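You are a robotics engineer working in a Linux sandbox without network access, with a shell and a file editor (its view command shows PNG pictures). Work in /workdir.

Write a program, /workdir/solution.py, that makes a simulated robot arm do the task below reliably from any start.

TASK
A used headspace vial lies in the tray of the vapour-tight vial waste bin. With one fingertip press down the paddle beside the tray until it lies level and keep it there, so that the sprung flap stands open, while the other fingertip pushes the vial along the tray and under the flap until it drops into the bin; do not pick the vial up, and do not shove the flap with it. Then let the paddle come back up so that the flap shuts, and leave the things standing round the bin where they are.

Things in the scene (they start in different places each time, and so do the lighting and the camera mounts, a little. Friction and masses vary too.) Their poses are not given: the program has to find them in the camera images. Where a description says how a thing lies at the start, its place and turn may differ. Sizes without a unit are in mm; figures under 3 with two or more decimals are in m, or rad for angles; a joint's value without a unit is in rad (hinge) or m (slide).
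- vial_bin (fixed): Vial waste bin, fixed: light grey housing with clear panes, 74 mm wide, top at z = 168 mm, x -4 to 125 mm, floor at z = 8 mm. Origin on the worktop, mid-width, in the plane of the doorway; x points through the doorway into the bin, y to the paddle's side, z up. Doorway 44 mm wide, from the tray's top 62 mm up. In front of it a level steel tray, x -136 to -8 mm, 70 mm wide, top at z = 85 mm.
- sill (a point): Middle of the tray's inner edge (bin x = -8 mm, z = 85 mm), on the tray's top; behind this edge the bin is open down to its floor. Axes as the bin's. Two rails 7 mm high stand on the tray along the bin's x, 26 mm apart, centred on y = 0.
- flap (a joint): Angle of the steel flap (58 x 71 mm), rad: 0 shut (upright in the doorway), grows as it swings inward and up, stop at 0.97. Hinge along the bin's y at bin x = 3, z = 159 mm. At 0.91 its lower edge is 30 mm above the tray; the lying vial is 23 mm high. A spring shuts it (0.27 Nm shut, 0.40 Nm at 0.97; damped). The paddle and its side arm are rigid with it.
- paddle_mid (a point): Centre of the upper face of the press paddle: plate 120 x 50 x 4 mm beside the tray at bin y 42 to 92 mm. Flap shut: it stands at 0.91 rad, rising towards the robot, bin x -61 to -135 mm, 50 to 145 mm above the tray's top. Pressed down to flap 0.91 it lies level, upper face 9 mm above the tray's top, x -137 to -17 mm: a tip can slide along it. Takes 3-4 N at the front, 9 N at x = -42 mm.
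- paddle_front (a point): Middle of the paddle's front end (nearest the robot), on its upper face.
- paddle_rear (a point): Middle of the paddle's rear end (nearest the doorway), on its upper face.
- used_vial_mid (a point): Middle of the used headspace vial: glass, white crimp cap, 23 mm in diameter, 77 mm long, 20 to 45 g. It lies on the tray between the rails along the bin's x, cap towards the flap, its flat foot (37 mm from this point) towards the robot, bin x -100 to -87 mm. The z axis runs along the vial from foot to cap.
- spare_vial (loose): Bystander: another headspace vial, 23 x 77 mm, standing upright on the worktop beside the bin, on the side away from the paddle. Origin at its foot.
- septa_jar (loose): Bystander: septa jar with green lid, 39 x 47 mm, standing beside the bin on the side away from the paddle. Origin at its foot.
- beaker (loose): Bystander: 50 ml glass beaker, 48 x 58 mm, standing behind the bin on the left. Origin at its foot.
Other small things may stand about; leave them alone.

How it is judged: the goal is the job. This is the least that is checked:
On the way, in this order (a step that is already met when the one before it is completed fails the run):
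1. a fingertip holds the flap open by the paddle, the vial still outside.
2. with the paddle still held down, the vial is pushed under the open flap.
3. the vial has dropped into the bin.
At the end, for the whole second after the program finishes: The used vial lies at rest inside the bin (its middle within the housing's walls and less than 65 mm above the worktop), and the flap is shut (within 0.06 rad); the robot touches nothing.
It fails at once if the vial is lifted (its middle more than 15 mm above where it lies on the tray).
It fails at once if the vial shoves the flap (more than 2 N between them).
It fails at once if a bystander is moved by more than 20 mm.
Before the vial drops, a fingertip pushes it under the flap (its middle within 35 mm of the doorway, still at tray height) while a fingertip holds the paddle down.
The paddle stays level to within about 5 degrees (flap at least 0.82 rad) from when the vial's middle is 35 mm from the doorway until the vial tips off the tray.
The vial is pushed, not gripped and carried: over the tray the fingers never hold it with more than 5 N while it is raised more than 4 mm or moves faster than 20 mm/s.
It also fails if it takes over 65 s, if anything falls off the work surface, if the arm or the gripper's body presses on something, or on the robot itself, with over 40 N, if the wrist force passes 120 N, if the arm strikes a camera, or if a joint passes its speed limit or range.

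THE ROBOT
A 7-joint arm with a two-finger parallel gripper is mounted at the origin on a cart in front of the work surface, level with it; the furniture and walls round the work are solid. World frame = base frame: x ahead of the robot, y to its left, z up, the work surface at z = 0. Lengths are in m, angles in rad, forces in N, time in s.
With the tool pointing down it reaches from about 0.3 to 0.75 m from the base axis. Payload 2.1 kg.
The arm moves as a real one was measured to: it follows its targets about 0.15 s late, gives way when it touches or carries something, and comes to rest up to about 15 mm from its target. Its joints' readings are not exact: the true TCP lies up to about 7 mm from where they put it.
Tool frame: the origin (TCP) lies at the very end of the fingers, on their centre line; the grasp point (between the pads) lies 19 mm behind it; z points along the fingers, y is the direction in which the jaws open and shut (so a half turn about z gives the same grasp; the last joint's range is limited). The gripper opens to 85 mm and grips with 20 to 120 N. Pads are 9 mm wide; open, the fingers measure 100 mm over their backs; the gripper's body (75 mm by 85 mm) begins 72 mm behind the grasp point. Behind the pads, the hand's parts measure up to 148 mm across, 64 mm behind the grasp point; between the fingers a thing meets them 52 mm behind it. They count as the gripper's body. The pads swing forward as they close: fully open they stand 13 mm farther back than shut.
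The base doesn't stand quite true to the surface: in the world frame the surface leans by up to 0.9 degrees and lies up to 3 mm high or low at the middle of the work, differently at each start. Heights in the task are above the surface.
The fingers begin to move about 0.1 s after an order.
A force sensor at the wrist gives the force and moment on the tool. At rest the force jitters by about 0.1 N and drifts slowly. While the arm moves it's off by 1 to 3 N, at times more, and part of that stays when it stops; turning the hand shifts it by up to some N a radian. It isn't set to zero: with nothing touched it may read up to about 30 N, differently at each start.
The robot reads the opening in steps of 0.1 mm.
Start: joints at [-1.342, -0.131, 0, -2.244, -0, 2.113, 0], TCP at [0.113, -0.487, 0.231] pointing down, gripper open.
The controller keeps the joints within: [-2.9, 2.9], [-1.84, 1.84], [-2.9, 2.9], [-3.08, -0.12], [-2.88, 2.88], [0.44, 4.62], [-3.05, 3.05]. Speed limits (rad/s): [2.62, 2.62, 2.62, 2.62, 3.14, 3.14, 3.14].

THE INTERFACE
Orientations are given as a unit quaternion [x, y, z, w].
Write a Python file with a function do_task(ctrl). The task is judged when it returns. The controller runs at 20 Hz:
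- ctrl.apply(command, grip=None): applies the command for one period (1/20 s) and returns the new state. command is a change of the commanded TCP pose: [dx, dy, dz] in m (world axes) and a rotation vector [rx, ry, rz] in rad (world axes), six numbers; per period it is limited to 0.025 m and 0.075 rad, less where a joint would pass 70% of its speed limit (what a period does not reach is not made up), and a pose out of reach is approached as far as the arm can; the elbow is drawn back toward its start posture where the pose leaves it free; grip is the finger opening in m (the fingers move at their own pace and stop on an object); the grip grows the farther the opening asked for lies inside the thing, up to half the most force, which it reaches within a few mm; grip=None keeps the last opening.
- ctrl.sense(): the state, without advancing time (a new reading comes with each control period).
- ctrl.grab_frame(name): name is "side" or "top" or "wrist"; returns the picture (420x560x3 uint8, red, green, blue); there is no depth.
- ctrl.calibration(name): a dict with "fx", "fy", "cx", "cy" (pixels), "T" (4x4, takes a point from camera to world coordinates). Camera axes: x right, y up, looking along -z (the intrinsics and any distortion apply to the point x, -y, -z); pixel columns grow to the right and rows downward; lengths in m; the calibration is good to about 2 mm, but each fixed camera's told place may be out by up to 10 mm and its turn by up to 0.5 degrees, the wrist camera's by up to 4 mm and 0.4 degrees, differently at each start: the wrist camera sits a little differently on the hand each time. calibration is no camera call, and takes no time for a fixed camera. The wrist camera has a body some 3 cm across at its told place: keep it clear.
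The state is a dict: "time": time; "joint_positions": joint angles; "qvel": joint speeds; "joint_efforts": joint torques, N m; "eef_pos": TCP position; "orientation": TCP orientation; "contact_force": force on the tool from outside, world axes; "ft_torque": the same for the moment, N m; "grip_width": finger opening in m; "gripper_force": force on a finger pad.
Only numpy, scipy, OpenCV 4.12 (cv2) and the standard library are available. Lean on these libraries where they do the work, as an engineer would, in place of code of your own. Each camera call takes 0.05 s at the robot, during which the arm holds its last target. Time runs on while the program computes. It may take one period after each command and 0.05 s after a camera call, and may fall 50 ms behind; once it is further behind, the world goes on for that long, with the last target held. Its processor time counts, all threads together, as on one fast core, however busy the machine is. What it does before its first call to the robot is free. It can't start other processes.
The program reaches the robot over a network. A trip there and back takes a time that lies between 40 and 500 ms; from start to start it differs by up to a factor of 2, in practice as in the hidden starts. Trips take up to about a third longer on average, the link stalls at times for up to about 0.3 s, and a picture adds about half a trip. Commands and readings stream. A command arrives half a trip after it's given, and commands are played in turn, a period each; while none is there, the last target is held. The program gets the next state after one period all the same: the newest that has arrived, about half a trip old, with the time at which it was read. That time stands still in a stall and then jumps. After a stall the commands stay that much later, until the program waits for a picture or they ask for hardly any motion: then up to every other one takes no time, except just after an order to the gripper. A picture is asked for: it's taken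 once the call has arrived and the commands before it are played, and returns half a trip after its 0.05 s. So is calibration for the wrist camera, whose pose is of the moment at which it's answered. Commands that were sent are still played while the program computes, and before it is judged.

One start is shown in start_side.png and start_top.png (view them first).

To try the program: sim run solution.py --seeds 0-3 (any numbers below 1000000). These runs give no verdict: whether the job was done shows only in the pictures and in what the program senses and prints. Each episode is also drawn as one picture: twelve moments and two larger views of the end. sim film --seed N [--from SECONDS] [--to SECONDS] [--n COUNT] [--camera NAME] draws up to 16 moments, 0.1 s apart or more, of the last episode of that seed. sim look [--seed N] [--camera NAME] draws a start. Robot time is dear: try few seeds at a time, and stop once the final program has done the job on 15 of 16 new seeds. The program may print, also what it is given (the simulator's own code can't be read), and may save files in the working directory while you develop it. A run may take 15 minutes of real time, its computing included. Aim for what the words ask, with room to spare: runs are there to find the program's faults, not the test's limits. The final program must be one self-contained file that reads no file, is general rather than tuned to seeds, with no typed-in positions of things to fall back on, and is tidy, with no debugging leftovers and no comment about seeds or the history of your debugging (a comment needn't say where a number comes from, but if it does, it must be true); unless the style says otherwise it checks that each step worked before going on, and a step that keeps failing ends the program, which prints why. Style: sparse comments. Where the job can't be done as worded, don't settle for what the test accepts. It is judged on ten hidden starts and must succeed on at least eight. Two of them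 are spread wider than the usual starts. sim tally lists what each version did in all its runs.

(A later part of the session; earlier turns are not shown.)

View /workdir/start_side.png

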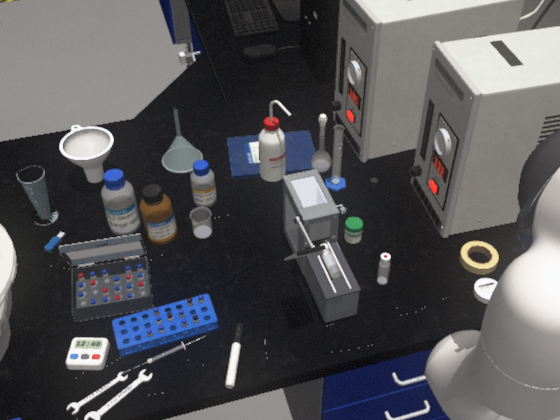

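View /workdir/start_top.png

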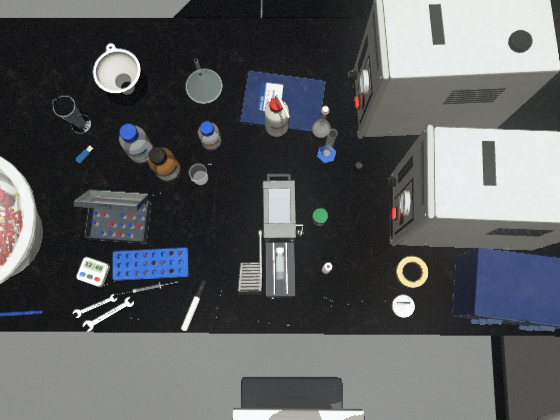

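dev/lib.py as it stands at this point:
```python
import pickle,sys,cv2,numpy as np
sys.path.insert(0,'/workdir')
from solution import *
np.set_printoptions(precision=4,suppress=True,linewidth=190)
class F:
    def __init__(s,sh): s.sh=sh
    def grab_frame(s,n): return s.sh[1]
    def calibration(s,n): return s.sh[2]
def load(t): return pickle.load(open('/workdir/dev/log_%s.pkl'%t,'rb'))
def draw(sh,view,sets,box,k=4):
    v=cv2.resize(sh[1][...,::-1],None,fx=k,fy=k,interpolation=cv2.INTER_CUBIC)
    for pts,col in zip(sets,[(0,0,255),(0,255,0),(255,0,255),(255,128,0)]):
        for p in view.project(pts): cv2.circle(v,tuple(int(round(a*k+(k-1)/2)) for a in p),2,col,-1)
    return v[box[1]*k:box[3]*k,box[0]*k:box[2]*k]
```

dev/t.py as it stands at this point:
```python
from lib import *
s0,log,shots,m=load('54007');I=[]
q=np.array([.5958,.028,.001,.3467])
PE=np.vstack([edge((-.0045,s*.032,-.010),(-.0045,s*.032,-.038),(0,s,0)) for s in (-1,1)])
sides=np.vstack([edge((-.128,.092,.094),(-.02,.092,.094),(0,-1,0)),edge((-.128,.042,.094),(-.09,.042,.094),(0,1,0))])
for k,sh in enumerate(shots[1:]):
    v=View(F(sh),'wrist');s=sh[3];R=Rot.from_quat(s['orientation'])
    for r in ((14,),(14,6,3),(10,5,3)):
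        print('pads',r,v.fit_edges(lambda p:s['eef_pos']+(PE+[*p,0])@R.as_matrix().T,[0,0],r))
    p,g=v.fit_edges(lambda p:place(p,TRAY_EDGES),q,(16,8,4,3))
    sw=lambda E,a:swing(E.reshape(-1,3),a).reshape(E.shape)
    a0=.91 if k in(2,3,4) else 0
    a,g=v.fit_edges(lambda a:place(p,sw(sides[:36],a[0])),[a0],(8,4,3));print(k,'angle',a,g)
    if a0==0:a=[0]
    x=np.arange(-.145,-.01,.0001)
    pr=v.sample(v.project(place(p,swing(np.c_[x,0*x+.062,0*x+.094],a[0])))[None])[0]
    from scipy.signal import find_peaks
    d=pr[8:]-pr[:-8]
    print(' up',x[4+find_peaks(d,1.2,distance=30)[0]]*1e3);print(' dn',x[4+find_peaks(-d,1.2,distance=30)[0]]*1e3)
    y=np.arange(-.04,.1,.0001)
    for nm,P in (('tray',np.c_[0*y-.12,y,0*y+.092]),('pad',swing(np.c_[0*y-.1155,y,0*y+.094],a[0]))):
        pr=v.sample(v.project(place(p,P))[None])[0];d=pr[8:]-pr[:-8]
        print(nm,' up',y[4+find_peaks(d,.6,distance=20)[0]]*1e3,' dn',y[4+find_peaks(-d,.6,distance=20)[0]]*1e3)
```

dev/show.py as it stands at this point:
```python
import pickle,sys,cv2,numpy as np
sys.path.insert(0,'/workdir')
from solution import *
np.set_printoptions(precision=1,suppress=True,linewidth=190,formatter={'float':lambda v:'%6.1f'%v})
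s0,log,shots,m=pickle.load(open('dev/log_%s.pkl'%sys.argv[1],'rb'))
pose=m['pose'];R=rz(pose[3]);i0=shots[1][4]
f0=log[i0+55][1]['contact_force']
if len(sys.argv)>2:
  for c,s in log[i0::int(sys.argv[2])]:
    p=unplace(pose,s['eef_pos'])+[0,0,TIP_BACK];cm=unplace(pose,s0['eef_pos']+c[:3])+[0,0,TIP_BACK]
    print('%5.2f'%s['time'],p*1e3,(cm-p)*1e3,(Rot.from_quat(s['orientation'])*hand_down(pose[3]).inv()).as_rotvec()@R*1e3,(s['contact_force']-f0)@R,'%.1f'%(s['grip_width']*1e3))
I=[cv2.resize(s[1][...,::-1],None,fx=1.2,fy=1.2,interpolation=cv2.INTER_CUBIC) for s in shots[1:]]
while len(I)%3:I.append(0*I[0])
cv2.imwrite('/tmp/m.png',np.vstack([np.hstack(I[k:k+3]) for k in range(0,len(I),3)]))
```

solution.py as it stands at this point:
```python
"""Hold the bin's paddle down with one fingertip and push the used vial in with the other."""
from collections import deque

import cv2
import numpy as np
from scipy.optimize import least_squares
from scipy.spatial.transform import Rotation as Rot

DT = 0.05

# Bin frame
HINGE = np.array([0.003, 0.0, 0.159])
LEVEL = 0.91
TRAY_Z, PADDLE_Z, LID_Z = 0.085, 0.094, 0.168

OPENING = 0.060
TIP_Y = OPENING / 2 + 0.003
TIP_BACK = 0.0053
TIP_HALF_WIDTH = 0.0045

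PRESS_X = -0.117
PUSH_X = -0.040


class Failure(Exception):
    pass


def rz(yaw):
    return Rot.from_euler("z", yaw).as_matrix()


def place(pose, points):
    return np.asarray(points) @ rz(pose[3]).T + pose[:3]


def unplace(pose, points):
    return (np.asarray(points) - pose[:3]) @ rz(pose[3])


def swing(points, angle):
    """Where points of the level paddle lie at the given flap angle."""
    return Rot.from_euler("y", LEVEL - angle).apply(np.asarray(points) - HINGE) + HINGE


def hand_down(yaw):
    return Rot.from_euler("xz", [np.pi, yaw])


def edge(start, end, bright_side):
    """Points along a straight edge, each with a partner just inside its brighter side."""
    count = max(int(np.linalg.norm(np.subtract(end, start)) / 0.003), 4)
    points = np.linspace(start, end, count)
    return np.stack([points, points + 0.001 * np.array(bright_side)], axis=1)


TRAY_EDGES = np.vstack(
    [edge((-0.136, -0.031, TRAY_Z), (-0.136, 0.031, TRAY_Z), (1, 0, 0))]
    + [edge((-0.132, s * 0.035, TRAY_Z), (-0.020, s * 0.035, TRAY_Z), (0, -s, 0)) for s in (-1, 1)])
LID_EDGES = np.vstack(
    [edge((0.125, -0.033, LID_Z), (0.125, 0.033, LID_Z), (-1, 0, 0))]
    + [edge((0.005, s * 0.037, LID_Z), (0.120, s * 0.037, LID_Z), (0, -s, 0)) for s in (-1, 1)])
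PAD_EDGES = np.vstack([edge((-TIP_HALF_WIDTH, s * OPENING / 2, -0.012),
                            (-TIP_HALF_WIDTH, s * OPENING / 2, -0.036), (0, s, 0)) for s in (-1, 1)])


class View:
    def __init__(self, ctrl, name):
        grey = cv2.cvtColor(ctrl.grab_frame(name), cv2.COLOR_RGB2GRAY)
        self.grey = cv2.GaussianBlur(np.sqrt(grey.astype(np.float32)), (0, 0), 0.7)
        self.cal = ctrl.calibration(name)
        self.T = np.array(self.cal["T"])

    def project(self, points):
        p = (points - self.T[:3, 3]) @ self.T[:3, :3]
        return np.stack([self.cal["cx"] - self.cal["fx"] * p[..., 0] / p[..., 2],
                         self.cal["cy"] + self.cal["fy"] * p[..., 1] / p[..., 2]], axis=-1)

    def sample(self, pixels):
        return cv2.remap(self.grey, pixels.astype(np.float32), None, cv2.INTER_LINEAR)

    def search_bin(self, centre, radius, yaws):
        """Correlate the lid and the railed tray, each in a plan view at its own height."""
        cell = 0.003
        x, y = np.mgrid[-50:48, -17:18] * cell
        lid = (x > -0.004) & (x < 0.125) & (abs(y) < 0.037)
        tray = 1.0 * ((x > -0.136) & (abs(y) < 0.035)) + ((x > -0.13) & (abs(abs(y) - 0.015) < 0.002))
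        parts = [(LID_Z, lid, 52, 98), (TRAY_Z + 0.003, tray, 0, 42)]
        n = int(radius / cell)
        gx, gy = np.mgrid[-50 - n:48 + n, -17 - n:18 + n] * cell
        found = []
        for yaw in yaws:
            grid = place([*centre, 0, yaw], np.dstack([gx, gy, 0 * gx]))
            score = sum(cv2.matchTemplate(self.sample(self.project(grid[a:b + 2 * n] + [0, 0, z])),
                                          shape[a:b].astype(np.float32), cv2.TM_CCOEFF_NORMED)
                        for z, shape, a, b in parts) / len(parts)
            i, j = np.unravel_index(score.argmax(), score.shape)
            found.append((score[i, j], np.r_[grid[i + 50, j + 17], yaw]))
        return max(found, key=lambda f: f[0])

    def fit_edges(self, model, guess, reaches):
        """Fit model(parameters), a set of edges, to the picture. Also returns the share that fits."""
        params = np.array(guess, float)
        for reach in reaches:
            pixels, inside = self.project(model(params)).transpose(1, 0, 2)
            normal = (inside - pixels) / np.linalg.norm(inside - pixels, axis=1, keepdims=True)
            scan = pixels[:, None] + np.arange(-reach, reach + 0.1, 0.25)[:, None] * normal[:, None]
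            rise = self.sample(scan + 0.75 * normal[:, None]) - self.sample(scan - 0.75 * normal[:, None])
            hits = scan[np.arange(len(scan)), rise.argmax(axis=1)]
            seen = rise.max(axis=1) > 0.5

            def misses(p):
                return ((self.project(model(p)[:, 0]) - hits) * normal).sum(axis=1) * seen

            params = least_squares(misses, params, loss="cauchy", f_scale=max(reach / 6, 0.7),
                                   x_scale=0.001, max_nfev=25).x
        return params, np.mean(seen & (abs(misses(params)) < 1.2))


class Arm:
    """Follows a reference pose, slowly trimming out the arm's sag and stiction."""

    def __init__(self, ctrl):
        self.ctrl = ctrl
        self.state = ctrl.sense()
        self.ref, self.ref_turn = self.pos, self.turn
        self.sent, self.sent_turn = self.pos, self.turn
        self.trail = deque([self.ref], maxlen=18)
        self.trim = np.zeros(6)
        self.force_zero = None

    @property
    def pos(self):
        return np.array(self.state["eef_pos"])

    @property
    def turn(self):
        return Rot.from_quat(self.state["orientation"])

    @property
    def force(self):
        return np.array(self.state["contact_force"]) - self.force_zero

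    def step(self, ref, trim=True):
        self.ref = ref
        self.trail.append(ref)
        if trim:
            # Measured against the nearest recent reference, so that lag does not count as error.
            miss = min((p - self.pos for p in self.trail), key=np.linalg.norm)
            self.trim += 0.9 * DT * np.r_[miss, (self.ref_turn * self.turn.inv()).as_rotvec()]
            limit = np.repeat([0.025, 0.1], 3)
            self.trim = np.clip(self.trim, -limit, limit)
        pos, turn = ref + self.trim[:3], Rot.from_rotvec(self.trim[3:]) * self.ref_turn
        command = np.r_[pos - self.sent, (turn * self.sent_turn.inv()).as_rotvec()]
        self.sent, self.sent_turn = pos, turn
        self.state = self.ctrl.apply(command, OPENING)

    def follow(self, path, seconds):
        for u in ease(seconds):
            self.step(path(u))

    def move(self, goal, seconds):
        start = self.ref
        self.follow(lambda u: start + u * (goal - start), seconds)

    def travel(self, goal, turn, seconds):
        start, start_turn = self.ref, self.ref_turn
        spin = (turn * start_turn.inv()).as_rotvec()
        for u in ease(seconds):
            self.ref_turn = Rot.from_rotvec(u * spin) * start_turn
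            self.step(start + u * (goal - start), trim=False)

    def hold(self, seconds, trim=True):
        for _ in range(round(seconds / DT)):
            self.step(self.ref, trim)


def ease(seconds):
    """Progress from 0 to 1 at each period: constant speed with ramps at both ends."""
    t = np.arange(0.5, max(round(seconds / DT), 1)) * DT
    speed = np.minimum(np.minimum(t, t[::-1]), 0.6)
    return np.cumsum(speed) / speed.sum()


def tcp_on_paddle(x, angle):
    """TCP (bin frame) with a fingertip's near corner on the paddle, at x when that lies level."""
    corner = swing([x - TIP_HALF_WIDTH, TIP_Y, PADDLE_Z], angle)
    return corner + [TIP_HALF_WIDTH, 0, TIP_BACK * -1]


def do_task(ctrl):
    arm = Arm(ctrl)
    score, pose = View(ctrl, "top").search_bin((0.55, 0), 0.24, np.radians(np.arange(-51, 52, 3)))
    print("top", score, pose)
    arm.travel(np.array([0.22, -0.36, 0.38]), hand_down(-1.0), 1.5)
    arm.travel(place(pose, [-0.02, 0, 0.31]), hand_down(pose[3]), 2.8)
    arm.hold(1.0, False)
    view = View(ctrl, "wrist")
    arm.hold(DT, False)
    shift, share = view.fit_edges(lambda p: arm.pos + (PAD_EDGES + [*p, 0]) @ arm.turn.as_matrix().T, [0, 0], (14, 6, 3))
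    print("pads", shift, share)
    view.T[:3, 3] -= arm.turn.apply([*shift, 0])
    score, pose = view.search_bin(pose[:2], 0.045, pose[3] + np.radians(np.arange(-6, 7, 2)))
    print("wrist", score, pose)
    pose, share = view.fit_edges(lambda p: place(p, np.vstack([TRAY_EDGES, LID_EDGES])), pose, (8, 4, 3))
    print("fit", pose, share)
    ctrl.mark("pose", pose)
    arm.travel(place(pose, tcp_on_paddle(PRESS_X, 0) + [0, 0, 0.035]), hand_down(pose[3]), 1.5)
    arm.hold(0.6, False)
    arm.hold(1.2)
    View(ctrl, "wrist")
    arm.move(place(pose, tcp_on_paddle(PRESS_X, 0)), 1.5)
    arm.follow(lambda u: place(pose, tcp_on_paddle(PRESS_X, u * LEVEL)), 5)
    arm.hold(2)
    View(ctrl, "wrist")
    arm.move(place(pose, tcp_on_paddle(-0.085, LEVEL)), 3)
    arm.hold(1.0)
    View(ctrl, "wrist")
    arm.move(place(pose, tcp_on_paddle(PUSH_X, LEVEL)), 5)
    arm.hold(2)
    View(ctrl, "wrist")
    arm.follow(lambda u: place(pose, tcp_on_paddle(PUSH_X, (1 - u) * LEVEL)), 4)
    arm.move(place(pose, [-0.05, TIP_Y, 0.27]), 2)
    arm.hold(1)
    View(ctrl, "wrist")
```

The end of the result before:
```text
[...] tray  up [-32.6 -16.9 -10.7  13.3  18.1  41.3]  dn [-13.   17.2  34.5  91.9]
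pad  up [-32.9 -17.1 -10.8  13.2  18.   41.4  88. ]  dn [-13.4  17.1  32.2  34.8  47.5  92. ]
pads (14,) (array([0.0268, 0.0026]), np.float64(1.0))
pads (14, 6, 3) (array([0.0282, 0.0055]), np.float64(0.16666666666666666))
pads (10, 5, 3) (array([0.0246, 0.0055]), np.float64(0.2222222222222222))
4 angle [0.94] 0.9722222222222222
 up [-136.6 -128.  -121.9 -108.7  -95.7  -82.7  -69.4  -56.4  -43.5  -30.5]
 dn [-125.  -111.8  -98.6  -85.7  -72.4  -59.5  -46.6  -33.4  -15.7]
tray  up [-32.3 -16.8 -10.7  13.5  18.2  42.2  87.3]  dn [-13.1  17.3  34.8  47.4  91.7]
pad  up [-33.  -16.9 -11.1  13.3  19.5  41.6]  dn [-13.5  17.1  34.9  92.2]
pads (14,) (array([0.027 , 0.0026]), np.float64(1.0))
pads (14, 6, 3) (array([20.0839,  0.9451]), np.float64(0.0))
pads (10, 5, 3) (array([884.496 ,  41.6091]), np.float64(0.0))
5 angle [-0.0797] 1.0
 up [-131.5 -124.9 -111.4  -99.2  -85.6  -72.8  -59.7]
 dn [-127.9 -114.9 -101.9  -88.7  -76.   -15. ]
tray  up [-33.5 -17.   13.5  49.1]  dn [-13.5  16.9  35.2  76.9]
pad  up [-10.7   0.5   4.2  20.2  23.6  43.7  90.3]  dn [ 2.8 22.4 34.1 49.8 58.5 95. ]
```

```bash
cd /workdir; cat > solution.py <<'E'
"""Hold the bin's paddle down with one fingertip and push the used vial in with the other."""
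from collections import deque

import cv2
import numpy as np
from scipy.optimize import least_squares
from scipy.spatial.transform import Rotation as Rot

DT = 0.05
MAX_FORCE = 25.0

# The bin, in its own frame
HINGE = np.array([0.003, 0.0, 0.159])
TRAY_Z, RAIL_Z, PADDLE_Z, LID_Z = 0.085, 0.092, 0.094, 0.168
SILL_X = -0.008
LEVEL = 0.91

# The fingertips at the working opening, in the tool frame
OPENING = 0.060
TIP_Y, TIP_BACK, TIP_HALF_WIDTH = 0.0335, 0.0053, 0.0045

# Stations of the fingertips along the bin's x
PRESS_X = -0.118  # behind the vial's foot
CHECK_X = -0.083  # the vial is not yet under the flap
PUSH_XS = (-0.040, -0.036, -0.033)  # its middle is past the sill
PART_OPEN = 0.68  # flap angle at which the free fingertip is still above the vial
SINK = 0.001


class Failure(Exception):
    pass


def require(condition, why):
    if not condition:
        raise Failure(why)


def axes(pose):
    """Rotation of a pose (x, y, z, yaw) or (x, y, z, yaw, pitch, roll)."""
    return Rot.from_euler("ZYX", np.r_[pose[3:], 0, 0][:3]).as_matrix()


def place(pose, points):
    return np.asarray(points) @ axes(pose).T + pose[:3]


def unplace(pose, points):
    return (np.asarray(points) - pose[:3]) @ axes(pose)


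def swing(points, angle):
    """Where points of the level paddle lie at the given flap angle."""
    return (np.asarray(points) - HINGE) @ Rot.from_euler("y", LEVEL - angle).as_matrix().T + HINGE


def tcp_on_paddle(x, angle):
    """TCP with a fingertip on that spot of the paddle which is at x when it lies level."""
    corner = swing([x - TIP_HALF_WIDTH, TIP_Y, PADDLE_Z - SINK], angle)
    return corner + [TIP_HALF_WIDTH, 0, -TIP_BACK]


def paddle_height(x, angle):
    slope = LEVEL - angle
    return HINGE[2] + (PADDLE_Z - HINGE[2] - (x - HINGE[0]) * np.sin(slope)) / np.cos(slope)


def hand_down(yaw):
    return Rot.from_euler("xz", [np.pi, yaw])


def edge(start, end, bright_side):
    """Points of a straight edge, each with one partner along it and one on its brighter side."""
    span = np.subtract(end, start)
    points = np.linspace(start, end, max(int(np.linalg.norm(span) / 0.003), 4))
    return np.stack([points, points + 0.01 * span, points + 0.001 * np.array(bright_side)], axis=1)


def lengthwise(x0, x1, y, z, bright):
    return edge((x0, y, z), (x1, y, z), (0, bright, 0))


def crosswise(x, y0, y1, z, bright):
    return edge((x, y0, z), (x, y1, z), (bright, 0, 0))


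TRAY = np.vstack([crosswise(-0.136, -0.032, 0.032, TRAY_Z, 1)]
                 + [lengthwise(-0.132, -0.05, s * 0.035, TRAY_Z, -s) for s in (-1, 1)])
LID = np.vstack([crosswise(0.125, -0.033, 0.033, LID_Z, -1)]
                + [lengthwise(0.005, 0.120, s * 0.037, LID_Z, -s) for s in (-1, 1)])
# The paddle's sides, the end of its dark nose and its first three dark ribs
PADDLE = np.vstack([lengthwise(-0.127, -0.05, 0.092, PADDLE_Z, -1),
                    lengthwise(-0.127, -0.09, 0.042, PADDLE_Z, 1),
                    crosswise(-0.1295, 0.046, 0.088, PADDLE_Z, 1)]
                   + [crosswise(-0.1265 + 0.013 * k, 0.05, 0.085, PADDLE_Z, -1) for k in range(3)])
SILL = crosswise(SILL_X, -0.002, 0.011, TRAY_Z, -1)
# Where the black pads meet the bright fingers
PADS = np.vstack([edge((-TIP_HALF_WIDTH, s * 0.032, -0.012), (-TIP_HALF_WIDTH, s * 0.032, -0.036), (0, s, 0))
                  for s in (-1, 1)])


def bin_edges(pose, angle, fixed=TRAY):
    return place(pose, np.vstack([fixed, swing(PADDLE, angle)]))


class View:
    def __init__(self, image, cal, T):
        grey = cv2.cvtColor(image, cv2.COLOR_RGB2GRAY).astype(np.float32)
        self.grey = cv2.GaussianBlur(np.sqrt(grey), (0, 0), 0.7)
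        self.cal, self.T = cal, np.array(T)

    def project(self, points):
        p = (points - self.T[:3, 3]) @ self.T[:3, :3]
        return np.stack([self.cal["cx"] - self.cal["fx"] * p[..., 0] / p[..., 2],
                         self.cal["cy"] + self.cal["fy"] * p[..., 1] / p[..., 2]], axis=-1)

    def sample(self, pixels):
        return cv2.remap(self.grey, pixels.astype(np.float32), None, cv2.INTER_LINEAR,
                         borderMode=cv2.BORDER_REPLICATE)

    def search_bin(self, centre, radius, yaws):
        """Correlate the lid and the railed tray, each in a plan view at its own height."""
        cell = 0.003
        x, y = np.mgrid[-50:48, -17:18] * cell
        lid = (x > -0.004) & (x < 0.125) & (abs(y) < 0.037)
        tray = 1.0 * ((x > -0.136) & (abs(y) < 0.035)) + ((x > -0.13) & (abs(abs(y) - 0.015) < 0.002))
        parts = [(LID_Z, lid, 52, 98), ((TRAY_Z + RAIL_Z) / 2, tray, 0, 42)]
        n = int(radius / cell)
        gx, gy = np.mgrid[-50 - n:48 + n, -17 - n:18 + n] * cell
        found = []
        for yaw in yaws:
            grid = place([*centre, 0, yaw], np.dstack([gx, gy, 0 * gx]))
            score = sum(cv2.matchTemplate(self.sample(self.project(grid[a:b + 2 * n] + [0, 0, z])),
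                                          shape[a:b].astype(np.float32), cv2.TM_CCOEFF_NORMED)
                        for z, shape, a, b in parts) / len(parts)
            i, j = np.unravel_index(score.argmax(), score.shape)
            found.append((np.r_[grid[i + 50, j + 17], yaw], score[i, j]))
        return max(found, key=lambda f: f[1])

    def scan(self, edges, reach, width=0.75):
        """Pixels on a short line across each edge point, the rise in brightness there, the normals."""
        pixels, along, bright = self.project(edges).transpose(1, 0, 2)
        normal = (along - pixels)[:, ::-1] * [1, -1]
        normal *= np.sign((normal * (bright - pixels)).sum(axis=1, keepdims=True))
        normal /= np.linalg.norm(normal, axis=1, keepdims=True)
        line = pixels[:, None] + np.arange(-reach, reach + 0.1, 0.25)[:, None] * normal[:, None]
        step = width * normal[:, None]
        return line, self.sample(line + step) - self.sample(line - step), normal

    def best_shift(self, edges, radius):
        """The level shift that lays the edges on the most contrast."""
        steps = np.arange(-radius, radius + 1e-6, 0.001)
        shifts = np.array([(x, y, 0) for x in steps for y in steps])
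        rise = self.scan((edges[None, ::2] + shifts[:, None, None]).reshape(-1, 3, 3), 0, 1.5)[1]
        return shifts[np.clip(rise, -2, 2).reshape(len(shifts), -1).sum(axis=1).argmax()]

    def fit_edges(self, model, guess, reaches):
        """Fit the edges model(parameters) to the picture; also returns the share of them that fit."""
        params = np.array(guess, float)
        for reach in reaches:
            line, rise, normal = self.scan(model(params), reach)
            hits = line[np.arange(len(line)), rise.argmax(axis=1)]
            seen = rise.max(axis=1) > 0.5

            def misses(p):
                return ((self.project(model(p)[:, 0]) - hits) * normal).sum(axis=1) * seen

            params = least_squares(misses, params, loss="cauchy", f_scale=max(reach / 5, 0.7),
                                   ftol=1e-4, max_nfev=20).x
        return params, np.mean(seen & (abs(misses(params)) < 1.5))


class Arm:
    """Follows a reference pose while slowly trimming out the arm's sag and stiction."""

    def __init__(self, ctrl):
        self.ctrl = ctrl
        self.state = ctrl.sense()
        self.ref, self.ref_turn = self.pos, self.turn
        self.sent, self.sent_turn = self.pos, self.turn
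        self.trail = deque([self.ref], maxlen=18)
        self.trim = np.zeros(6)
        self.force_zero = None

    @property
    def pos(self):
        return np.array(self.state["eef_pos"])

    @property
    def turn(self):
        return Rot.from_quat(self.state["orientation"])

    @property
    def T(self):
        return np.vstack([np.c_[self.turn.as_matrix(), self.pos], [0, 0, 0, 1]])

    def step(self, ref, trim):
        self.ref = ref
        self.trail.append(ref)
        if trim:
            # Measured against the nearest recent reference, so that lag does not count as error.
            miss = min((p - self.pos for p in self.trail), key=np.linalg.norm)
            self.trim += 0.9 * DT * np.r_[miss, (self.ref_turn * self.turn.inv()).as_rotvec()]
            limit = np.repeat([0.025, 0.1], 3)
            self.trim = np.clip(self.trim, -limit, limit)
        pos, turn = ref + self.trim[:3], Rot.from_rotvec(self.trim[3:]) * self.ref_turn
        command = np.r_[pos - self.sent, (turn * self.sent_turn.inv()).as_rotvec()]
        self.sent, self.sent_turn = pos, turn
        self.state = self.ctrl.apply(command, OPENING)
        if self.force_zero is not None:
            force = np.linalg.norm(self.state["contact_force"] - self.force_zero)
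            require(force < MAX_FORCE, f"the hand met {force:.0f} N")

    def follow(self, path, seconds):
        """Run along path(0..1), fading out any gap between its start and the present reference."""
        gap = self.ref - path(0)
        for u in ease(seconds):
            self.step(path(u) + gap * max(1 - 2.5 * u, 0), trim=True)

    def travel(self, goal, turn, seconds):
        start, start_turn = self.ref, self.ref_turn
        spin = (turn * start_turn.inv()).as_rotvec()
        for u in ease(seconds):
            self.ref_turn = Rot.from_rotvec(u * spin) * start_turn
            self.step(start + u * (goal - start), trim=False)

    def hold(self, seconds, trim=False):
        for _ in range(round(seconds / DT)):
            self.step(self.ref, trim)

    def settle(self, tolerance, seconds):
        for _ in range(round(seconds / DT)):
            if np.linalg.norm(self.ref - self.pos) < tolerance:
                break
            self.step(self.ref, trim=True)


def ease(seconds):
    """Progress from 0 to 1 at each period: constant speed with ramps at both ends."""
    t = np.arange(0.5, max(round(seconds / DT), 1)) * DT
    speed = np.minimum(np.minimum(t, t[::-1]), 0.6)
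    return np.cumsum(speed) / speed.sum()


class Job:
    def __init__(self, ctrl):
        self.ctrl = ctrl
        self.arm = Arm(ctrl)
        self.cal = ctrl.calibration("wrist")
        self.mount = np.linalg.inv(self.arm.T) @ self.cal["T"]
        self.pose = None
        self.contact = None  # (x, flap angle) while a fingertip is on the paddle

    def look(self):
        self.arm.hold(0.5)
        image = self.ctrl.grab_frame("wrist")
        self.arm.hold(DT)
        return View(image, self.cal, self.arm.T @ self.mount)

    def correct_mount(self, view, turn=np.eye(3), shift=0):
        """Turn the wrist camera's pose about the TCP and shift it, in world axes."""
        view.T[:3, :3] = turn @ view.T[:3, :3]
        view.T[:3, 3] = turn @ (view.T[:3, 3] - self.arm.pos) + self.arm.pos + shift
        self.mount = np.linalg.inv(self.arm.T) @ view.T

    def go_over_bin(self, seconds):
        self.arm.travel(place(self.pose, [-0.02, 0.01, 0.31]), hand_down(self.pose[3]), seconds)
        self.arm.hold(0.3)

    def find_bin(self):
        cal = self.ctrl.calibration("top")
        for _ in range(3):
            view = View(self.ctrl.grab_frame("top"), cal, cal["T"])
            self.pose, score = view.search_bin((0.55, 0), 0.24, np.radians(np.arange(-54, 55, 3)))
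            print("top", self.pose, score)
            if score > 0.5:
                return
        raise Failure("the top camera does not show the bin")

    def survey(self):
        """Measure the fingers and the bin in one wrist picture, so that the camera's errors cancel."""
        arm = self.arm
        arm.travel(arm.pos + [0.1, 0.12, 0.15], hand_down(-1.0), 1.4)
        for seconds in (2.6, 1.0, 1.0):
            self.go_over_bin(seconds)
            view = self.look()
            tool = arm.turn.as_matrix()
            shift, pads_fit = view.fit_edges(lambda p: (PADS + [*p, 0]) @ tool.T + arm.pos, [0, 0], (14, 6, 3))
            print("pads", shift, pads_fit)
            if pads_fit < 0.6 or np.linalg.norm(shift) > 0.012:
                continue
            self.correct_mount(view, shift=-tool @ [*shift, 0])
            yaws = self.pose[3] + np.radians(np.arange(-8, 9, 2))
            self.pose, score = view.search_bin(self.pose[:2], 0.05, yaws)
            seen, bin_fit = view.fit_edges(lambda p: bin_edges(p, 0, np.vstack([TRAY, LID])),
                                           np.r_[self.pose, 0, 0], (8, 5, 3, 3))
            print("survey", self.pose, score, seen, bin_fit, vial_contrast(view, seen))
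            if bin_fit < 0.55 or abs(seen[4:]).max() > 0.08:
                continue
            # The bin stands level, so its apparent tilt is put down to the camera.
            level = axes(seen[:4]) @ axes(seen).T
            self.correct_mount(view, turn=level)
            self.pose = np.r_[level @ (seen[:3] - arm.pos) + arm.pos, seen[3]]
            return
        raise Failure("the wrist camera cannot make out the bin and the fingers")

    def measure(self, expected):
        """Refit the bin's pose; returns the flap angle and the picture."""
        for _ in range(3):
            view = self.look()
            guess = np.r_[self.pose, expected]
            guess[:3] += view.best_shift(bin_edges(self.pose, expected), 0.01)
            found, fit = view.fit_edges(lambda p: bin_edges(p[:4], p[4]), guess, (6, 4, 3))
            print("measure %.1f" % self.arm.state["time"], found, fit, unplace(found[:4], self.arm.pos))
            if fit > 0.5:
                self.pose = found[:4]
                return found[4], view
        raise Failure("the wrist camera cannot make out the tray and the paddle")

    def check_paddle(self):
        """Measure the flap angle and take the fingertip's true height from the paddle it rests on."""
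        tip = unplace(self.pose, self.arm.pos) + [-TIP_HALF_WIDTH, 0, TIP_BACK]
        angle, view = self.measure(self.contact[1])
        tip = unplace(self.pose, self.arm.pos) + [-TIP_HALF_WIDTH, 0, TIP_BACK]
        error = tip[2] - paddle_height(tip[0], angle)
        print("  height error %.4f" % error)
        require(abs(error) < 0.012, f"the paddle does not follow the fingertip (flap at {angle:.2f} rad)")
        self.correct_mount(view, shift=[0, 0, error])
        self.pose[2] += error
        return angle, view

    def stroke(self, x, angle, seconds):
        start, end = np.array(self.contact), np.array([x, angle])

        def path(u):
            self.contact = start + u * (end - start)
            return place(self.pose, tcp_on_paddle(*self.contact))

        self.arm.follow(path, seconds)

    def press_paddle(self):
        arm = self.arm
        touch = place(self.pose, tcp_on_paddle(PRESS_X, 0))
        arm.travel(touch + [0, 0, 0.035], hand_down(self.pose[3]), 1.5)
        arm.hold(0.5)
        arm.hold(1.0, trim=True)
        arm.force_zero = np.array(arm.state["contact_force"])
        arm.follow(lambda u: touch + [0, 0, 0.035 * (1 - u)], 1.3)
        self.contact = (PRESS_X, 0)
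        self.stroke(PRESS_X, PART_OPEN, 3.4)
        self.check_paddle()
        self.stroke(PRESS_X, LEVEL, 2.5)
        arm.settle(0.003, 1.2)
        self.keep_level(0.06)

    def keep_level(self, tolerance):
        for _ in range(3):
            angle, _ = self.check_paddle()
            if angle > LEVEL - tolerance:
                return
            self.stroke(self.contact[0], LEVEL, 0.5)
            self.arm.settle(0.001, 1.5)
        raise Failure(f"the paddle will not lie level (flap at {angle:.2f} rad)")

    def push_vial(self):
        self.stroke(CHECK_X, LEVEL, 3.0)
        self.keep_level(0.04)
        for x in PUSH_XS:
            self.stroke(x, LEVEL, 0.6 + (x - self.contact[0]) / 0.012)
            self.arm.settle(0.002, 2.0)
            self.arm.hold(0.3)
            _, view = self.measure(LEVEL)
            # A vial that is still on the tray hides the sill.
            rise = view.scan(place(self.pose, SILL), 4)[1]
            print("sill", abs(rise).max(axis=1))
            if np.median(abs(rise).max(axis=1)) > 0.7:
                return
        raise Failure("the vial does not drop off the tray")

    def release_paddle(self):
        self.arm.force_zero = None
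        if self.contact is not None:
            self.stroke(self.contact[0], 0, 4.0)
            self.contact = None
            self.arm.travel(self.arm.ref + [0, 0, 0.05], self.arm.ref_turn, 1.0)
            self.go_over_bin(1.5)

    def check_result(self):
        angle, view = self.measure(0)
        print("end", angle, vial_contrast(view, self.pose))


def vial_contrast(view, pose):
    """How much brighter the track is where the vial lies at the start than the tray on both sides."""
    x = np.linspace(-0.08, -0.03, 20)
    lanes = [[(a, y, z) for a in x] for y, z in ((0, 0.1), (-0.027, TRAY_Z), (0.027, TRAY_Z))]
    track, *sides = view.sample(view.project(place(pose, lanes)))
    return np.median(track / np.maximum(*sides))


def do_task(ctrl):
    job = Job(ctrl)
    try:
        job.find_bin()
        job.survey()
        try:
            job.press_paddle()
            job.push_vial()
        finally:
            ctrl.mark("pose", job.pose)
            job.release_paddle()
        job.check_result()
        print("Done: the vial is in the bin and the flap is shut.")
    except Failure as failure:
        print(f"Stopped: {failure}.")
E
cat > dev/t.py <<'E'
from lib import *
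import time
s0,log,shots,m=load('54007');I=[]
def V(sh): return View(sh[1],sh[2],sh[2]['T'])
lev=np.eye(3)
for k,sh in enumerate(shots[1:]):
    v=V(sh);s=sh[3];R=Rot.from_quat(s['orientation']).as_matrix();pos=s['eef_pos']
    t=time.process_time()
    sf,g=v.fit_edges(lambda p:pos+(PADS+[*p,0])@R.T,[0,0],(14,6,3));print(k,'pads',sf,g)
    v.T[:3,3]-=R@[*sf,0]
    if k in(0,5):
        q,sc=v.search_bin((.585,.05),.05,.36+np.radians(np.arange(-8,9,2)))
        seen,g=v.fit_edges(lambda p:bin_edges(p,0,np.vstack([TRAY,LID])),np.r_[q,0,0],(8,5,3,3));print(seen,g,vial_contrast(v,seen))
        E=bin_edges(seen,0,np.vstack([TRAY,LID]));I.append(draw(sh,v,[E[:,0]],(150,20,420,370),3))
        lev=axes(seen[:4])@axes(seen).T;pose=np.r_[lev@(seen[:3]-pos)+pos,seen[3]];print(pose)
    v.T[:3,:3]=lev@v.T[:3,:3];v.T[:3,3]=lev@(v.T[:3,3]-pos)+pos
    a=.91 if k in(2,3,4) else 0
    gs=np.r_[pose,a];d=v.best_shift(bin_edges(pose,a),.01);gs[:3]+=d
    f,g=v.fit_edges(lambda p:bin_edges(p[:4],p[4]),gs,(6,4,3));tip=unplace(f[:4],pos)+[-.0045,0,TIP_BACK]
    print('  ',d,f,g,tip,'%.4f'%(tip[2]-paddle_height(tip[0],f[4])),time.process_time()-t)
    if k in(2,4): I.append(draw(sh,v,[bin_edges(f[:4],f[4])[:,0],pos+PADS[:,0]@R.T,place(f[:4],SILL[:,0])],(120,0,450,350),3))
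    if k==4:print(abs(v.scan(place(f[:4],SILL),4)[1]).max(1))
    x=np.arange(-.145,-.01,.0001)
    pr=v.sample(v.project(place(f[:4],swing(np.c_[x,0*x+.062,0*x+.094],f[4])))[None])[0]
    from scipy.signal import find_peaks
    d=pr[8:]-pr[:-8]
    print('    up',x[4+find_peaks(d,1.2,distance=30)[0]]*1e3,' dn',x[4+find_peaks(-d,1.2,distance=30)[0]]*1e3)
cv2.imwrite('/tmp/m.png',np.hstack(I[:3]))
E
python3 dev/t.py
```

View /tmp/m.png

```text
0 pads [0.0027 0.0026] 1.0
[ 0.5935  0.0264  0.0017  0.3388 -0.0083 -0.0147] 0.921875 1.2463598
[0.5896 0.0299 0.0012 0.3388]
Traceback (most recent call last):
  File "/workdir/dev/t.py", line 18, in <module>
    gs=np.r_[pose,a];d=v.best_shift(bin_edges(pose,a),.01);gs[:3]+=d
                       ~~~~~~~~~~~~^^^^^^^^^^^^^^^^^^^^^^^
  File "/workdir/solution.py", line 154, in best_shift
    rise = self.scan((edges[None, ::2] + shifts[:, None, None]).reshape(-1, 3, 3), 0, 1.5)[1]
           ~~~~~~~~~^^^^^^^^^^^^^^^^^^^^^^^^^^^^^^^^^^^^^^^^^^^^^^^^^^^^^^^^^^^^^^^^^^^^^^
  File "/workdir/solution.py", line 148, in scan
    return line, self.sample(line + step) - self.sample(line - step), normal
                 ~~~~~~~~~~~^^^^^^^^^^^^^
  File "/workdir/solution.py", line 118, in sample
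    return cv2.remap(self.grey, pixels.astype(np.float32), None, cv2.INTER_LINEAR,
           ~~~~~~~~~^^^^^^^^^^^^^^^^^^^^^^^^^^^^^^^^^^^^^^^^^^^^^^^^^^^^^^^^^^^^^^
cv2.error: OpenCV(4.12.0) /io/opencv/modules/imgproc/src/imgwarp.cpp:1713: error: (-215:Assertion failed) dst.cols < SHRT_MAX && dst.rows < SHRT_MAX && src.cols < SHRT_MAX && src.rows < SHRT_MAX in function 'remap'
```

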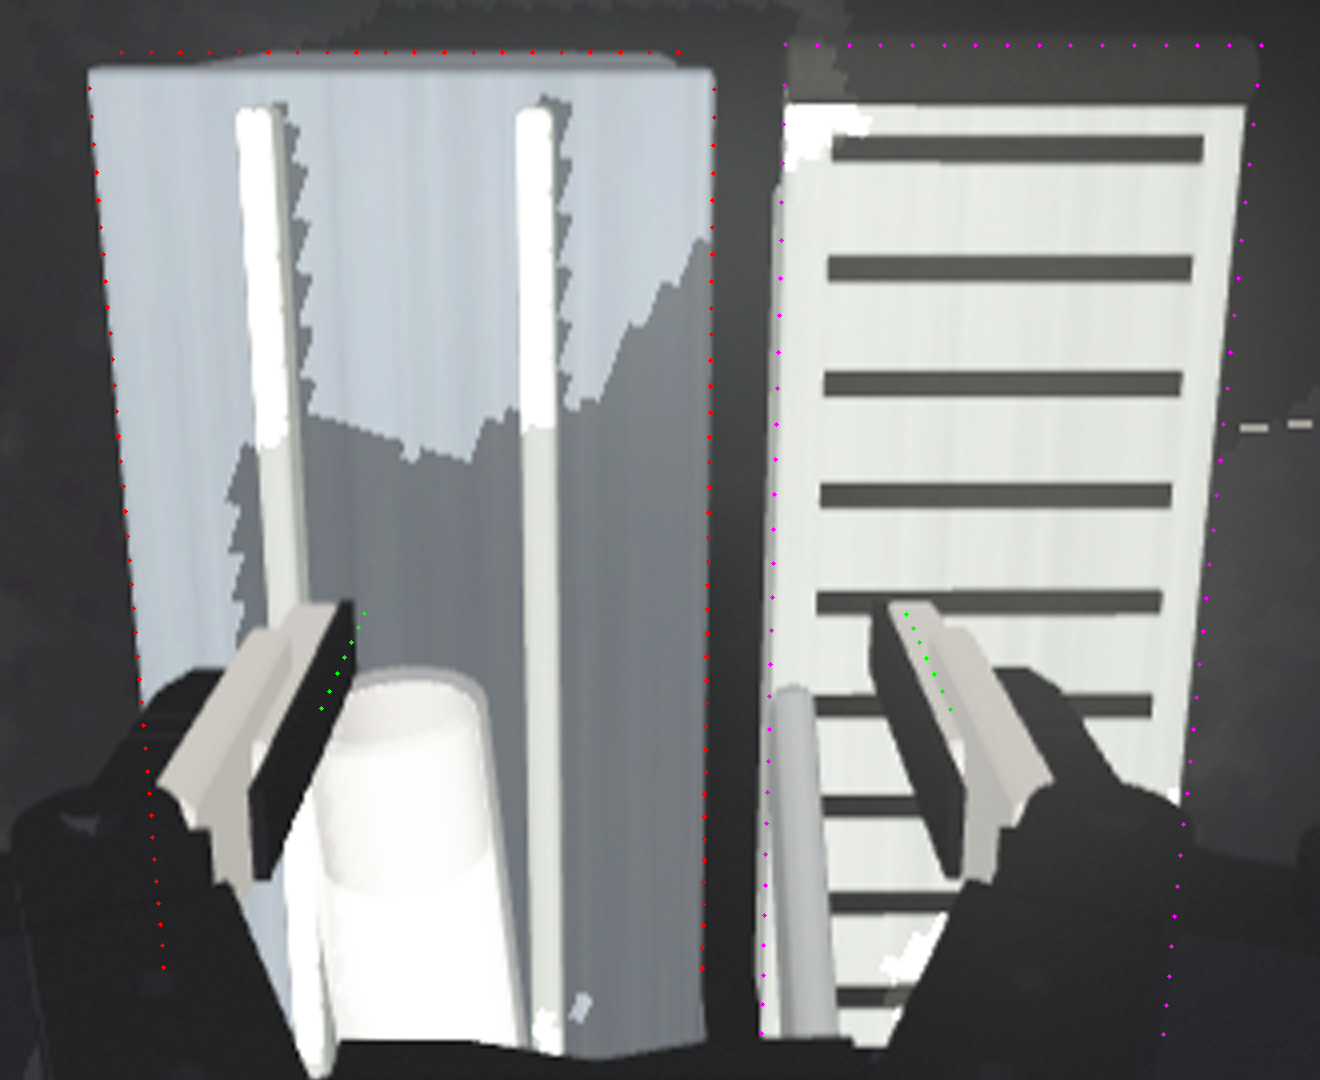

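```bash
cd /workdir; python3 - <<'E'
s=open('solution.py').read()
a=s.index("        return cv2.remap(");b=s.index("    def search_bin")
s=s[:a]+'''        return map_coordinates(self.grey, [pixels[..., 1], pixels[..., 0]], order=1, mode="nearest")

'''+s[b:]
s=s.replace("from scipy.optimize","from scipy.ndimage import map_coordinates\nfrom scipy.optimize")
open('solution.py','w').write(s)
E
python3 dev/t.py
```

View /tmp/m.png

```text
0 pads [0.0027 0.0026] 1.0
[ 0.5935  0.0265  0.0017  0.3389 -0.0082 -0.0145] 0.90625 1.2461802
[0.5897 0.0298 0.0012 0.3389]
   [-0. -0.  0.] [ 0.5897  0.0302  0.0036  0.3416 -0.0081] 1.0 [-0.0229  0.0242  0.3099] 0.2241 0.08562071699999996
    up [-130.1 -123.  -110.1  -97.7  -84.4  -72.   -58.6  -46.2]  dn [-126.3 -113.6 -100.6  -87.6  -74.4  -62.4  -49.4]
1 pads [0.0027 0.0026] 1.0
   [0.002 0.002 0.   ] [ 0.5906  0.0321  0.0011  0.3433 -0.0151] 0.8924050632911392 [-0.1077  0.0256  0.2519] 0.0540 0.03494155099999996
    up [-123.9]  dn [-114.3]
2 pads [0.0027 0.0026] 1.0
   [-0.002  0.003  0.   ] [0.5886 0.034  0.0001 0.3462 0.896 ] 0.6962025316455697 [-0.1011  0.0264  0.0968] 0.0014 0.034047538000000044
    up [-129.6 -123.5 -110.5  -77.4  -71.2  -58.5  -45.5]  dn [-126.6 -113.4  -92.2  -74.4  -61.5  -48.5  -43.6]
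3 pads [0.0027 0.0026] 1.0
   [-0.001  0.003  0.   ] [ 0.5904  0.0347 -0.0005  0.3518  0.9005] 0.8924050632911392 [-0.0729  0.0237  0.0959] 0.0012 0.041416200999999875
    up [-129.6 -123.6 -110.5  -97.4  -84.2  -71.3  -41.7  -32. ]  dn [-126.6 -113.6 -100.5  -87.4  -74.2  -57.5  -35.   -23.9]
4 pads [0.0027 0.0026] 1.0
   [0.001 0.003 0.   ] [ 0.5913  0.0341 -0.0008  0.3524  0.8973] 0.9620253164556962 [-0.0284  0.0259  0.0962] 0.0018 0.042639168000000005
[2.1503 2.1868 2.0836 2.1572]
    up [-129.5 -123.6 -110.5  -97.8  -84.8  -71.5  -58.5  -45.4  -32.2]  dn [-126.5 -113.6 -100.6  -87.8  -74.5  -61.6  -48.6  -35.2  -17.6]
5 pads [0.0027 0.0026] 1.0
[ 0.5939  0.0285  0.0041  0.3408 -0.0081 -0.0116] 0.6953125 1.0120165
[0.5909 0.0306 0.0035 0.3408]
   [-0. -0.  0.] [ 0.5907  0.031   0.0048  0.3448 -0.0082] 1.0 [-0.0386  0.0271  0.2676] 0.1613 0.08554012600000016
    up [-129.7 -123.2 -110.   -97.8  -84.4  -71.5  -58.9]  dn [-126.2 -113.3 -100.5  -87.4  -75.   -15.3]
```

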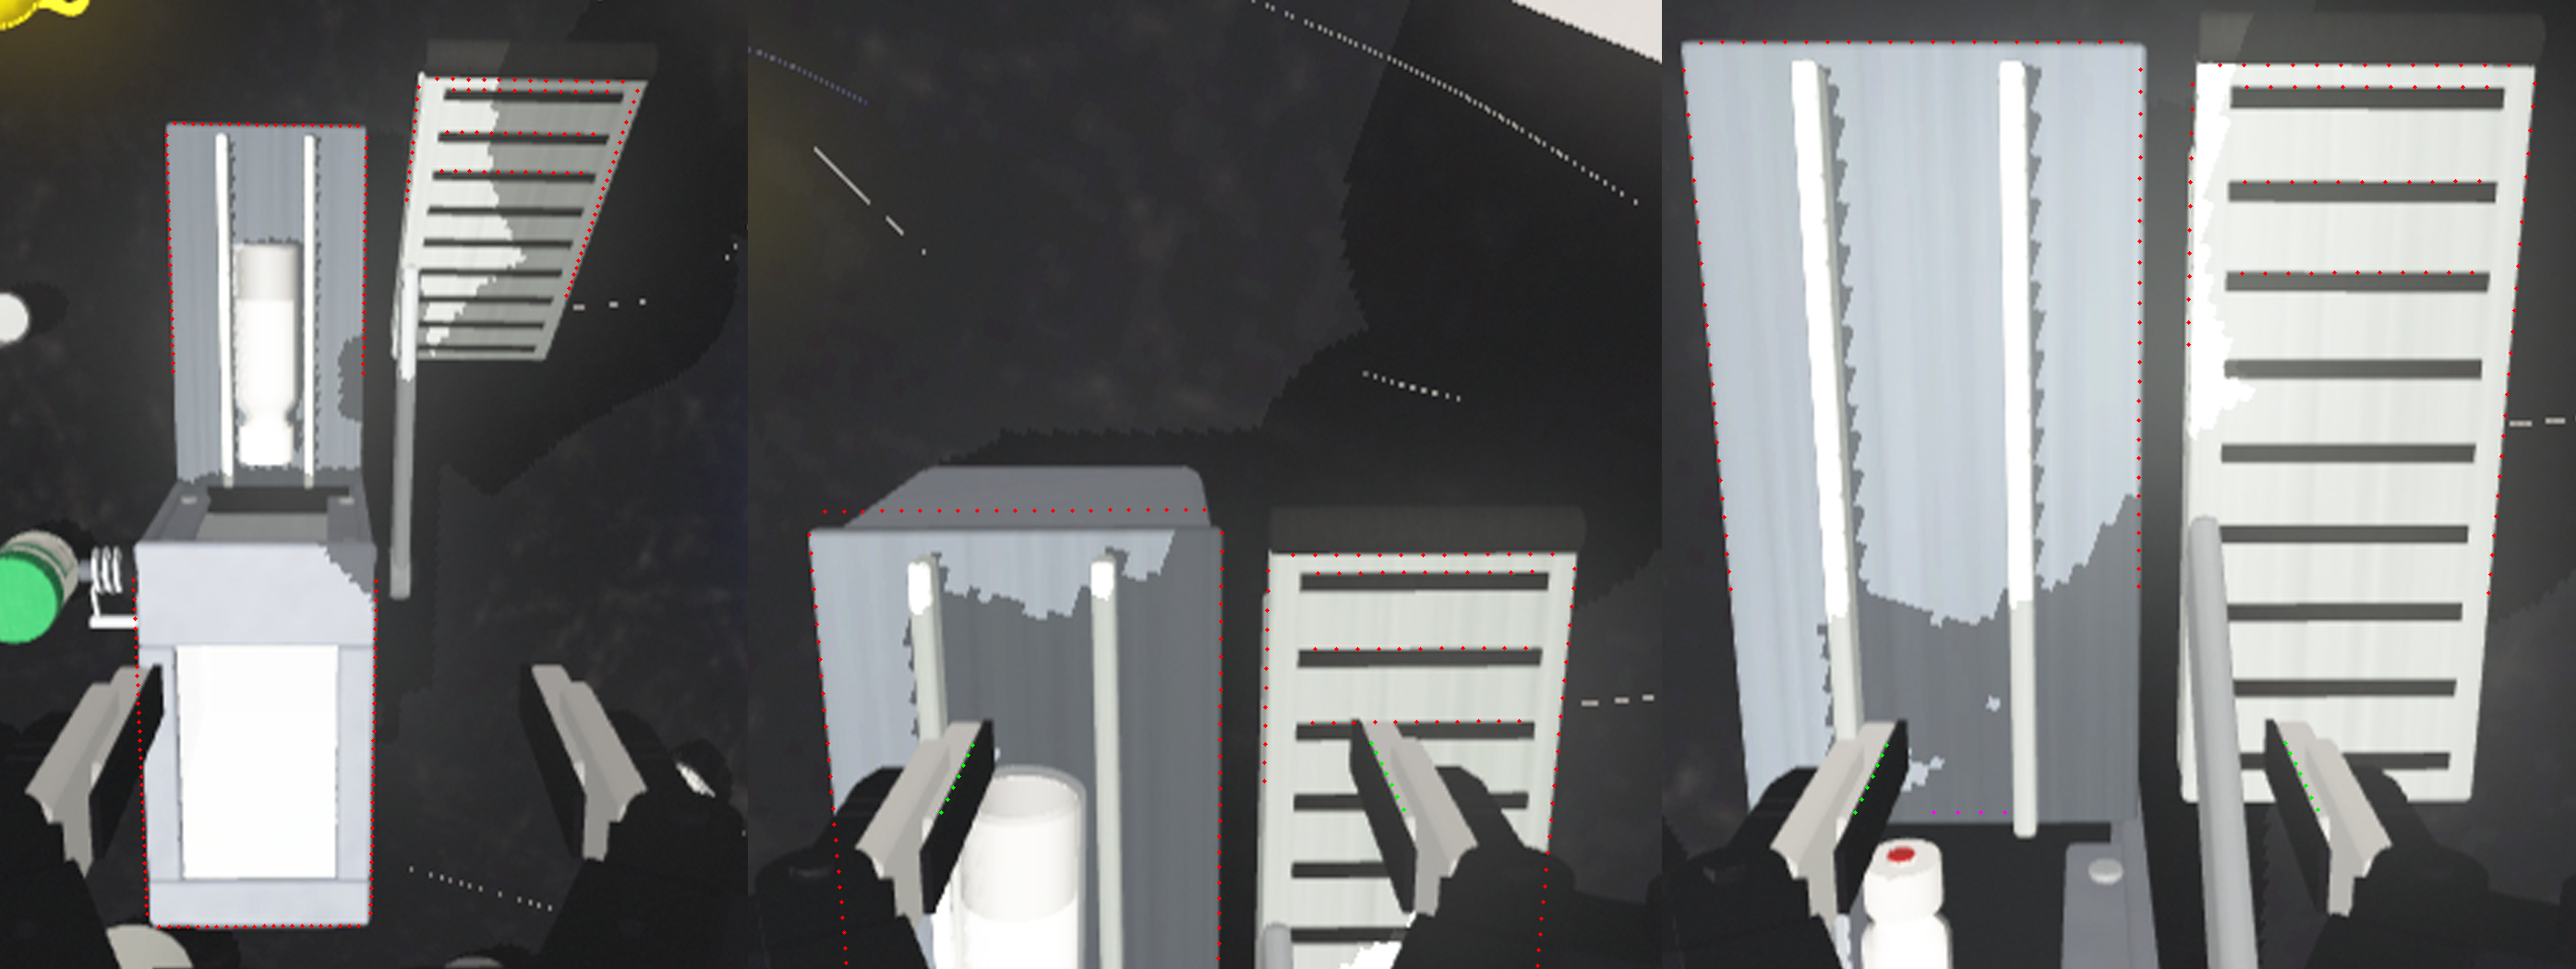

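```bash
cd /workdir; cat > dev/ba.py <<'E'
from lib import *
s0,log,shots,m=load('54007')
def V(sh): return View(sh[1],sh[2],sh[2]['T'])
def groups(k):
    G={'tf':(crosswise(-.136,-.032,.032,TRAY_Z,1),0),'tl':(lengthwise(-.132,-.012 if k in(0,5,1) else -.085,-.035,TRAY_Z,1),0),'tr':(lengthwise(-.132,-.02 if k not in (2,3) else -.05,.035,TRAY_Z,-1),0),
     'po':(lengthwise(-.127,{2:-.1,3:-.075}.get(k,-.025),.092,PADDLE_Z,-1),1),'pi':(lengthwise(-.129,-.122,.042,PADDLE_Z,1),1),'nose':(crosswise(-.1295,.046,.088,PADDLE_Z,1),1)}
    for j in range({2:2,3:4,1:0}.get(k,7)):G['r%d'%j]=(crosswise(-.1265+.013*j,.055,.085,PADDLE_Z,-1),1)
    if k==4:G['sill']=(SILL,0)
    if k in(0,4,5):G['rear']=(crosswise(-.017,.07 if k==4 else .055,.09,PADDLE_Z,-1),1)
    if k in(0,5):G['ll']=(lengthwise(.005,.02 if k==5 else .12,-.037,LID_Z,1),0);G['lr']=(lengthwise(.005,.07 if k==5 else .12,.037,LID_Z,-1),0)
    if k==0:G['lb']=(crosswise(.125,-.033,.033,LID_Z,-1),0)
    return G
init={0:(.5935,.0265,.0017,.339,0),5:(.5939,.0285,.004,.341,0),2:(.5915,.0315,0,.346,.89),3:(.592,.0325,0,.35,.9),4:(.593,.032,0,.352,.9)}
for k in init:
    sh=shots[k+1];v=V(sh);s=sh[3];R=Rot.from_quat(s['orientation']).as_matrix();v.T[:3,3]-=R@[.0027,.0026,0]
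    G=groups(k);q=np.array(init[k])
    def model(p):
        return place(p[:6],np.vstack([swing(E+[p[7]*(n[0] in 'nr' and n!='rear'),0,0],p[6] if k in(2,3,4) else 0) if sw else E for n,(E,sw) in G.items()]))
    p,g=v.fit_edges(model,np.r_[q[:4],-.008,-.014,q[4],0],(8,5,3,3,3))
    print(k,p,g)
    line,rise,n=v.scan(model(p),4);r=(rise.argmax(1)*.25-4);i=0
    for nm,(E,sw) in G.items(): print('  %s %.1f/%.1f'%(nm,np.median(r[i:i+len(E)][:len(E)//2]),np.median(r[i:i+len(E)][len(E)//2:])),end='');i+=len(E)
    print()
E
python3 dev/ba.py
```

```text
0 [ 0.5922  0.0261  0.001   0.3392  0.0108 -0.0141 -0.004  -0.0037] 0.9664634146341463
  tf 0.0/0.0  tl 0.2/0.2  tr 0.2/0.2  po -0.2/0.0  pi -0.9/-0.6  nose -0.5/-0.2  r0 0.0/-0.2  r1 0.0/-0.2  r2 0.0/-0.2  r3 0.0/-0.2  r4 -0.2/0.0  r5 0.0/0.0  r6 0.2/0.2  rear 0.2/0.5  ll 0.8/0.5  lr 0.2/0.2  lb -0.2/-0.5
5 [ 0.593   0.0275  0.0019  0.3387  0.0073 -0.015   0.2776 -0.0034] 0.98046875
  tf 0.0/0.0  tl 0.2/0.2  tr 0.2/0.2  po -0.2/0.0  pi -1.2/-1.2  nose -0.5/-0.5  r0 0.0/0.0  r1 -0.2/0.0  r2 0.0/-0.2  r3 -0.2/0.0  r4 0.0/-0.2  r5 0.0/-0.2  r6 0.0/0.0  rear 0.0/0.2  ll 2.9/2.0  lr 0.0/0.0
2 [ 0.591   0.0368  0.0012  0.3488  0.0015  0.0206  0.9228 -0.005 ] 0.9814814814814815
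  tf 0.2/-0.2  tl 0.0/0.0  tr -0.2/0.0  po -0.2/0.4  pi 0.2/-0.6  nose -0.2/-0.2  r0 0.0/0.0  r1 -0.2/0.0
3 [ 0.5906  0.0341  0.0011  0.3463 -0.0005 -0.0035  0.9269 -0.002 ] 0.948905109489051
  tf 1.4/-0.2  tl 0.0/0.0  tr 0.0/0.0  po 0.0/0.5  pi 0.4/-0.6  nose -0.5/-0.5  r0 0.0/0.2  r1 0.0/0.0  r2 -0.2/-0.2  r3 -0.5/-0.2
4 [ 0.5911  0.0338 -0.0003  0.346   0.0119  0.001   0.9323 -0.0036] 0.9656862745098039
  tf 0.0/0.0  tl 0.2/0.0  tr 0.0/-0.2  po 0.5/0.2  pi 0.8/0.0  nose -0.5/-0.5  r0 0.2/0.2  r1 0.0/0.0  r2 -0.2/-0.2  r3 0.0/0.2  r4 -0.5/-0.5  r5 -0.2/-0.2  r6 -0.2/0.0  sill -2.5/-2.5  rear -4.0/0.0
```

```bash
cd /workdir; python3 - <<'E'
s=open('solution.py').read()
a=s.index("TRAY = np");b=s.index("SILL = cross")
s=s[:a]+'''TRAY = np.vstack([crosswise(-0.136, -0.032, 0.032, TRAY_Z, 1),
                  lengthwise(-0.132, -0.07, -0.035, TRAY_Z, 1),
                  lengthwise(-0.132, -0.04, 0.035, TRAY_Z, -1)])
LID = np.vstack([crosswise(0.125, -0.033, 0.033, LID_Z, -1)]
                + [lengthwise(0.02, 0.12, s * 0.037, LID_Z, -s) for s in (-1, 1)])
# The paddle's outer side, the end of its dark nose and its first dark ribs
PADDLE = np.vstack([lengthwise(-0.130, -0.06, 0.092, PADDLE_Z, -1),
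                    crosswise(-0.1333, 0.046, 0.088, PADDLE_Z, 1)]
                   + [crosswise(-0.1301 + 0.013 * k, 0.05, 0.085, PADDLE_Z, -1) for k in range(4)])
'''+s[b:]
s=s.replace("SILL), 4)","SILL), 6)")
s=s.replace('''        tip = unplace(self.pose, self.arm.pos) + [-TIP_HALF_WIDTH, 0, TIP_BACK]
        angle, view''','''        angle, view''')
open('solution.py','w').write(s)
E
python3 dev/t.py | grep -v ' up '
```

```text
0 pads [0.0027 0.0026] 1.0
[ 0.5925  0.0259  0.0012  0.3385  0.0098 -0.0161] 0.9623430962343096 1.2484617
[0.5937 0.0315 0.0009 0.3385]
   [-0. -0.  0.] [0.5935 0.0312 0.0004 0.3357 0.0005] 1.0 [-0.027   0.0244  0.313 ] 0.2214 0.14345469100000008
1 pads [0.0027 0.0026] 1.0
   [-0.     0.001  0.   ] [ 0.5934  0.0332  0.      0.3427 -0.0047] 0.9668874172185431 [-0.1108  0.0254  0.253 ] 0.0528 0.05219436299999991
2 pads [0.0027 0.0026] 1.0
   [-0.002  0.003  0.   ] [ 0.592   0.0353 -0.      0.3464  0.8964] 0.8807947019867549 [-0.1047  0.0264  0.097 ] 0.0015 0.05056745900000004
3 pads [0.0027 0.0026] 1.0
   [-0.001  0.003  0.   ] [0.5908 0.0341 0.0017 0.3382 0.9417] 0.9271523178807947 [-0.0734  0.0235  0.0938] 0.0022 0.05519695300000005
4 pads [0.0027 0.0026] 1.0
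   [-0.     0.002  0.   ] [ 0.5921  0.0343 -0.0002  0.346   0.93  ] 1.0 [-0.0293  0.0258  0.0956] 0.0023 0.052742692999999896
[2.1571 2.1924 2.0971 2.1514]
5 pads [0.0027 0.0026] 1.0
[ 0.593   0.0269  0.0006  0.3382  0.0084 -0.0201] 0.8075313807531381 1.0116665
[0.5933 0.0327 0.0003 0.3382]
   [-0. -0.  0.] [0.5934 0.0327 0.0008 0.3381 0.0027] 1.0 [-0.0418  0.0262  0.2716] 0.1608 0.12567613999999994
```

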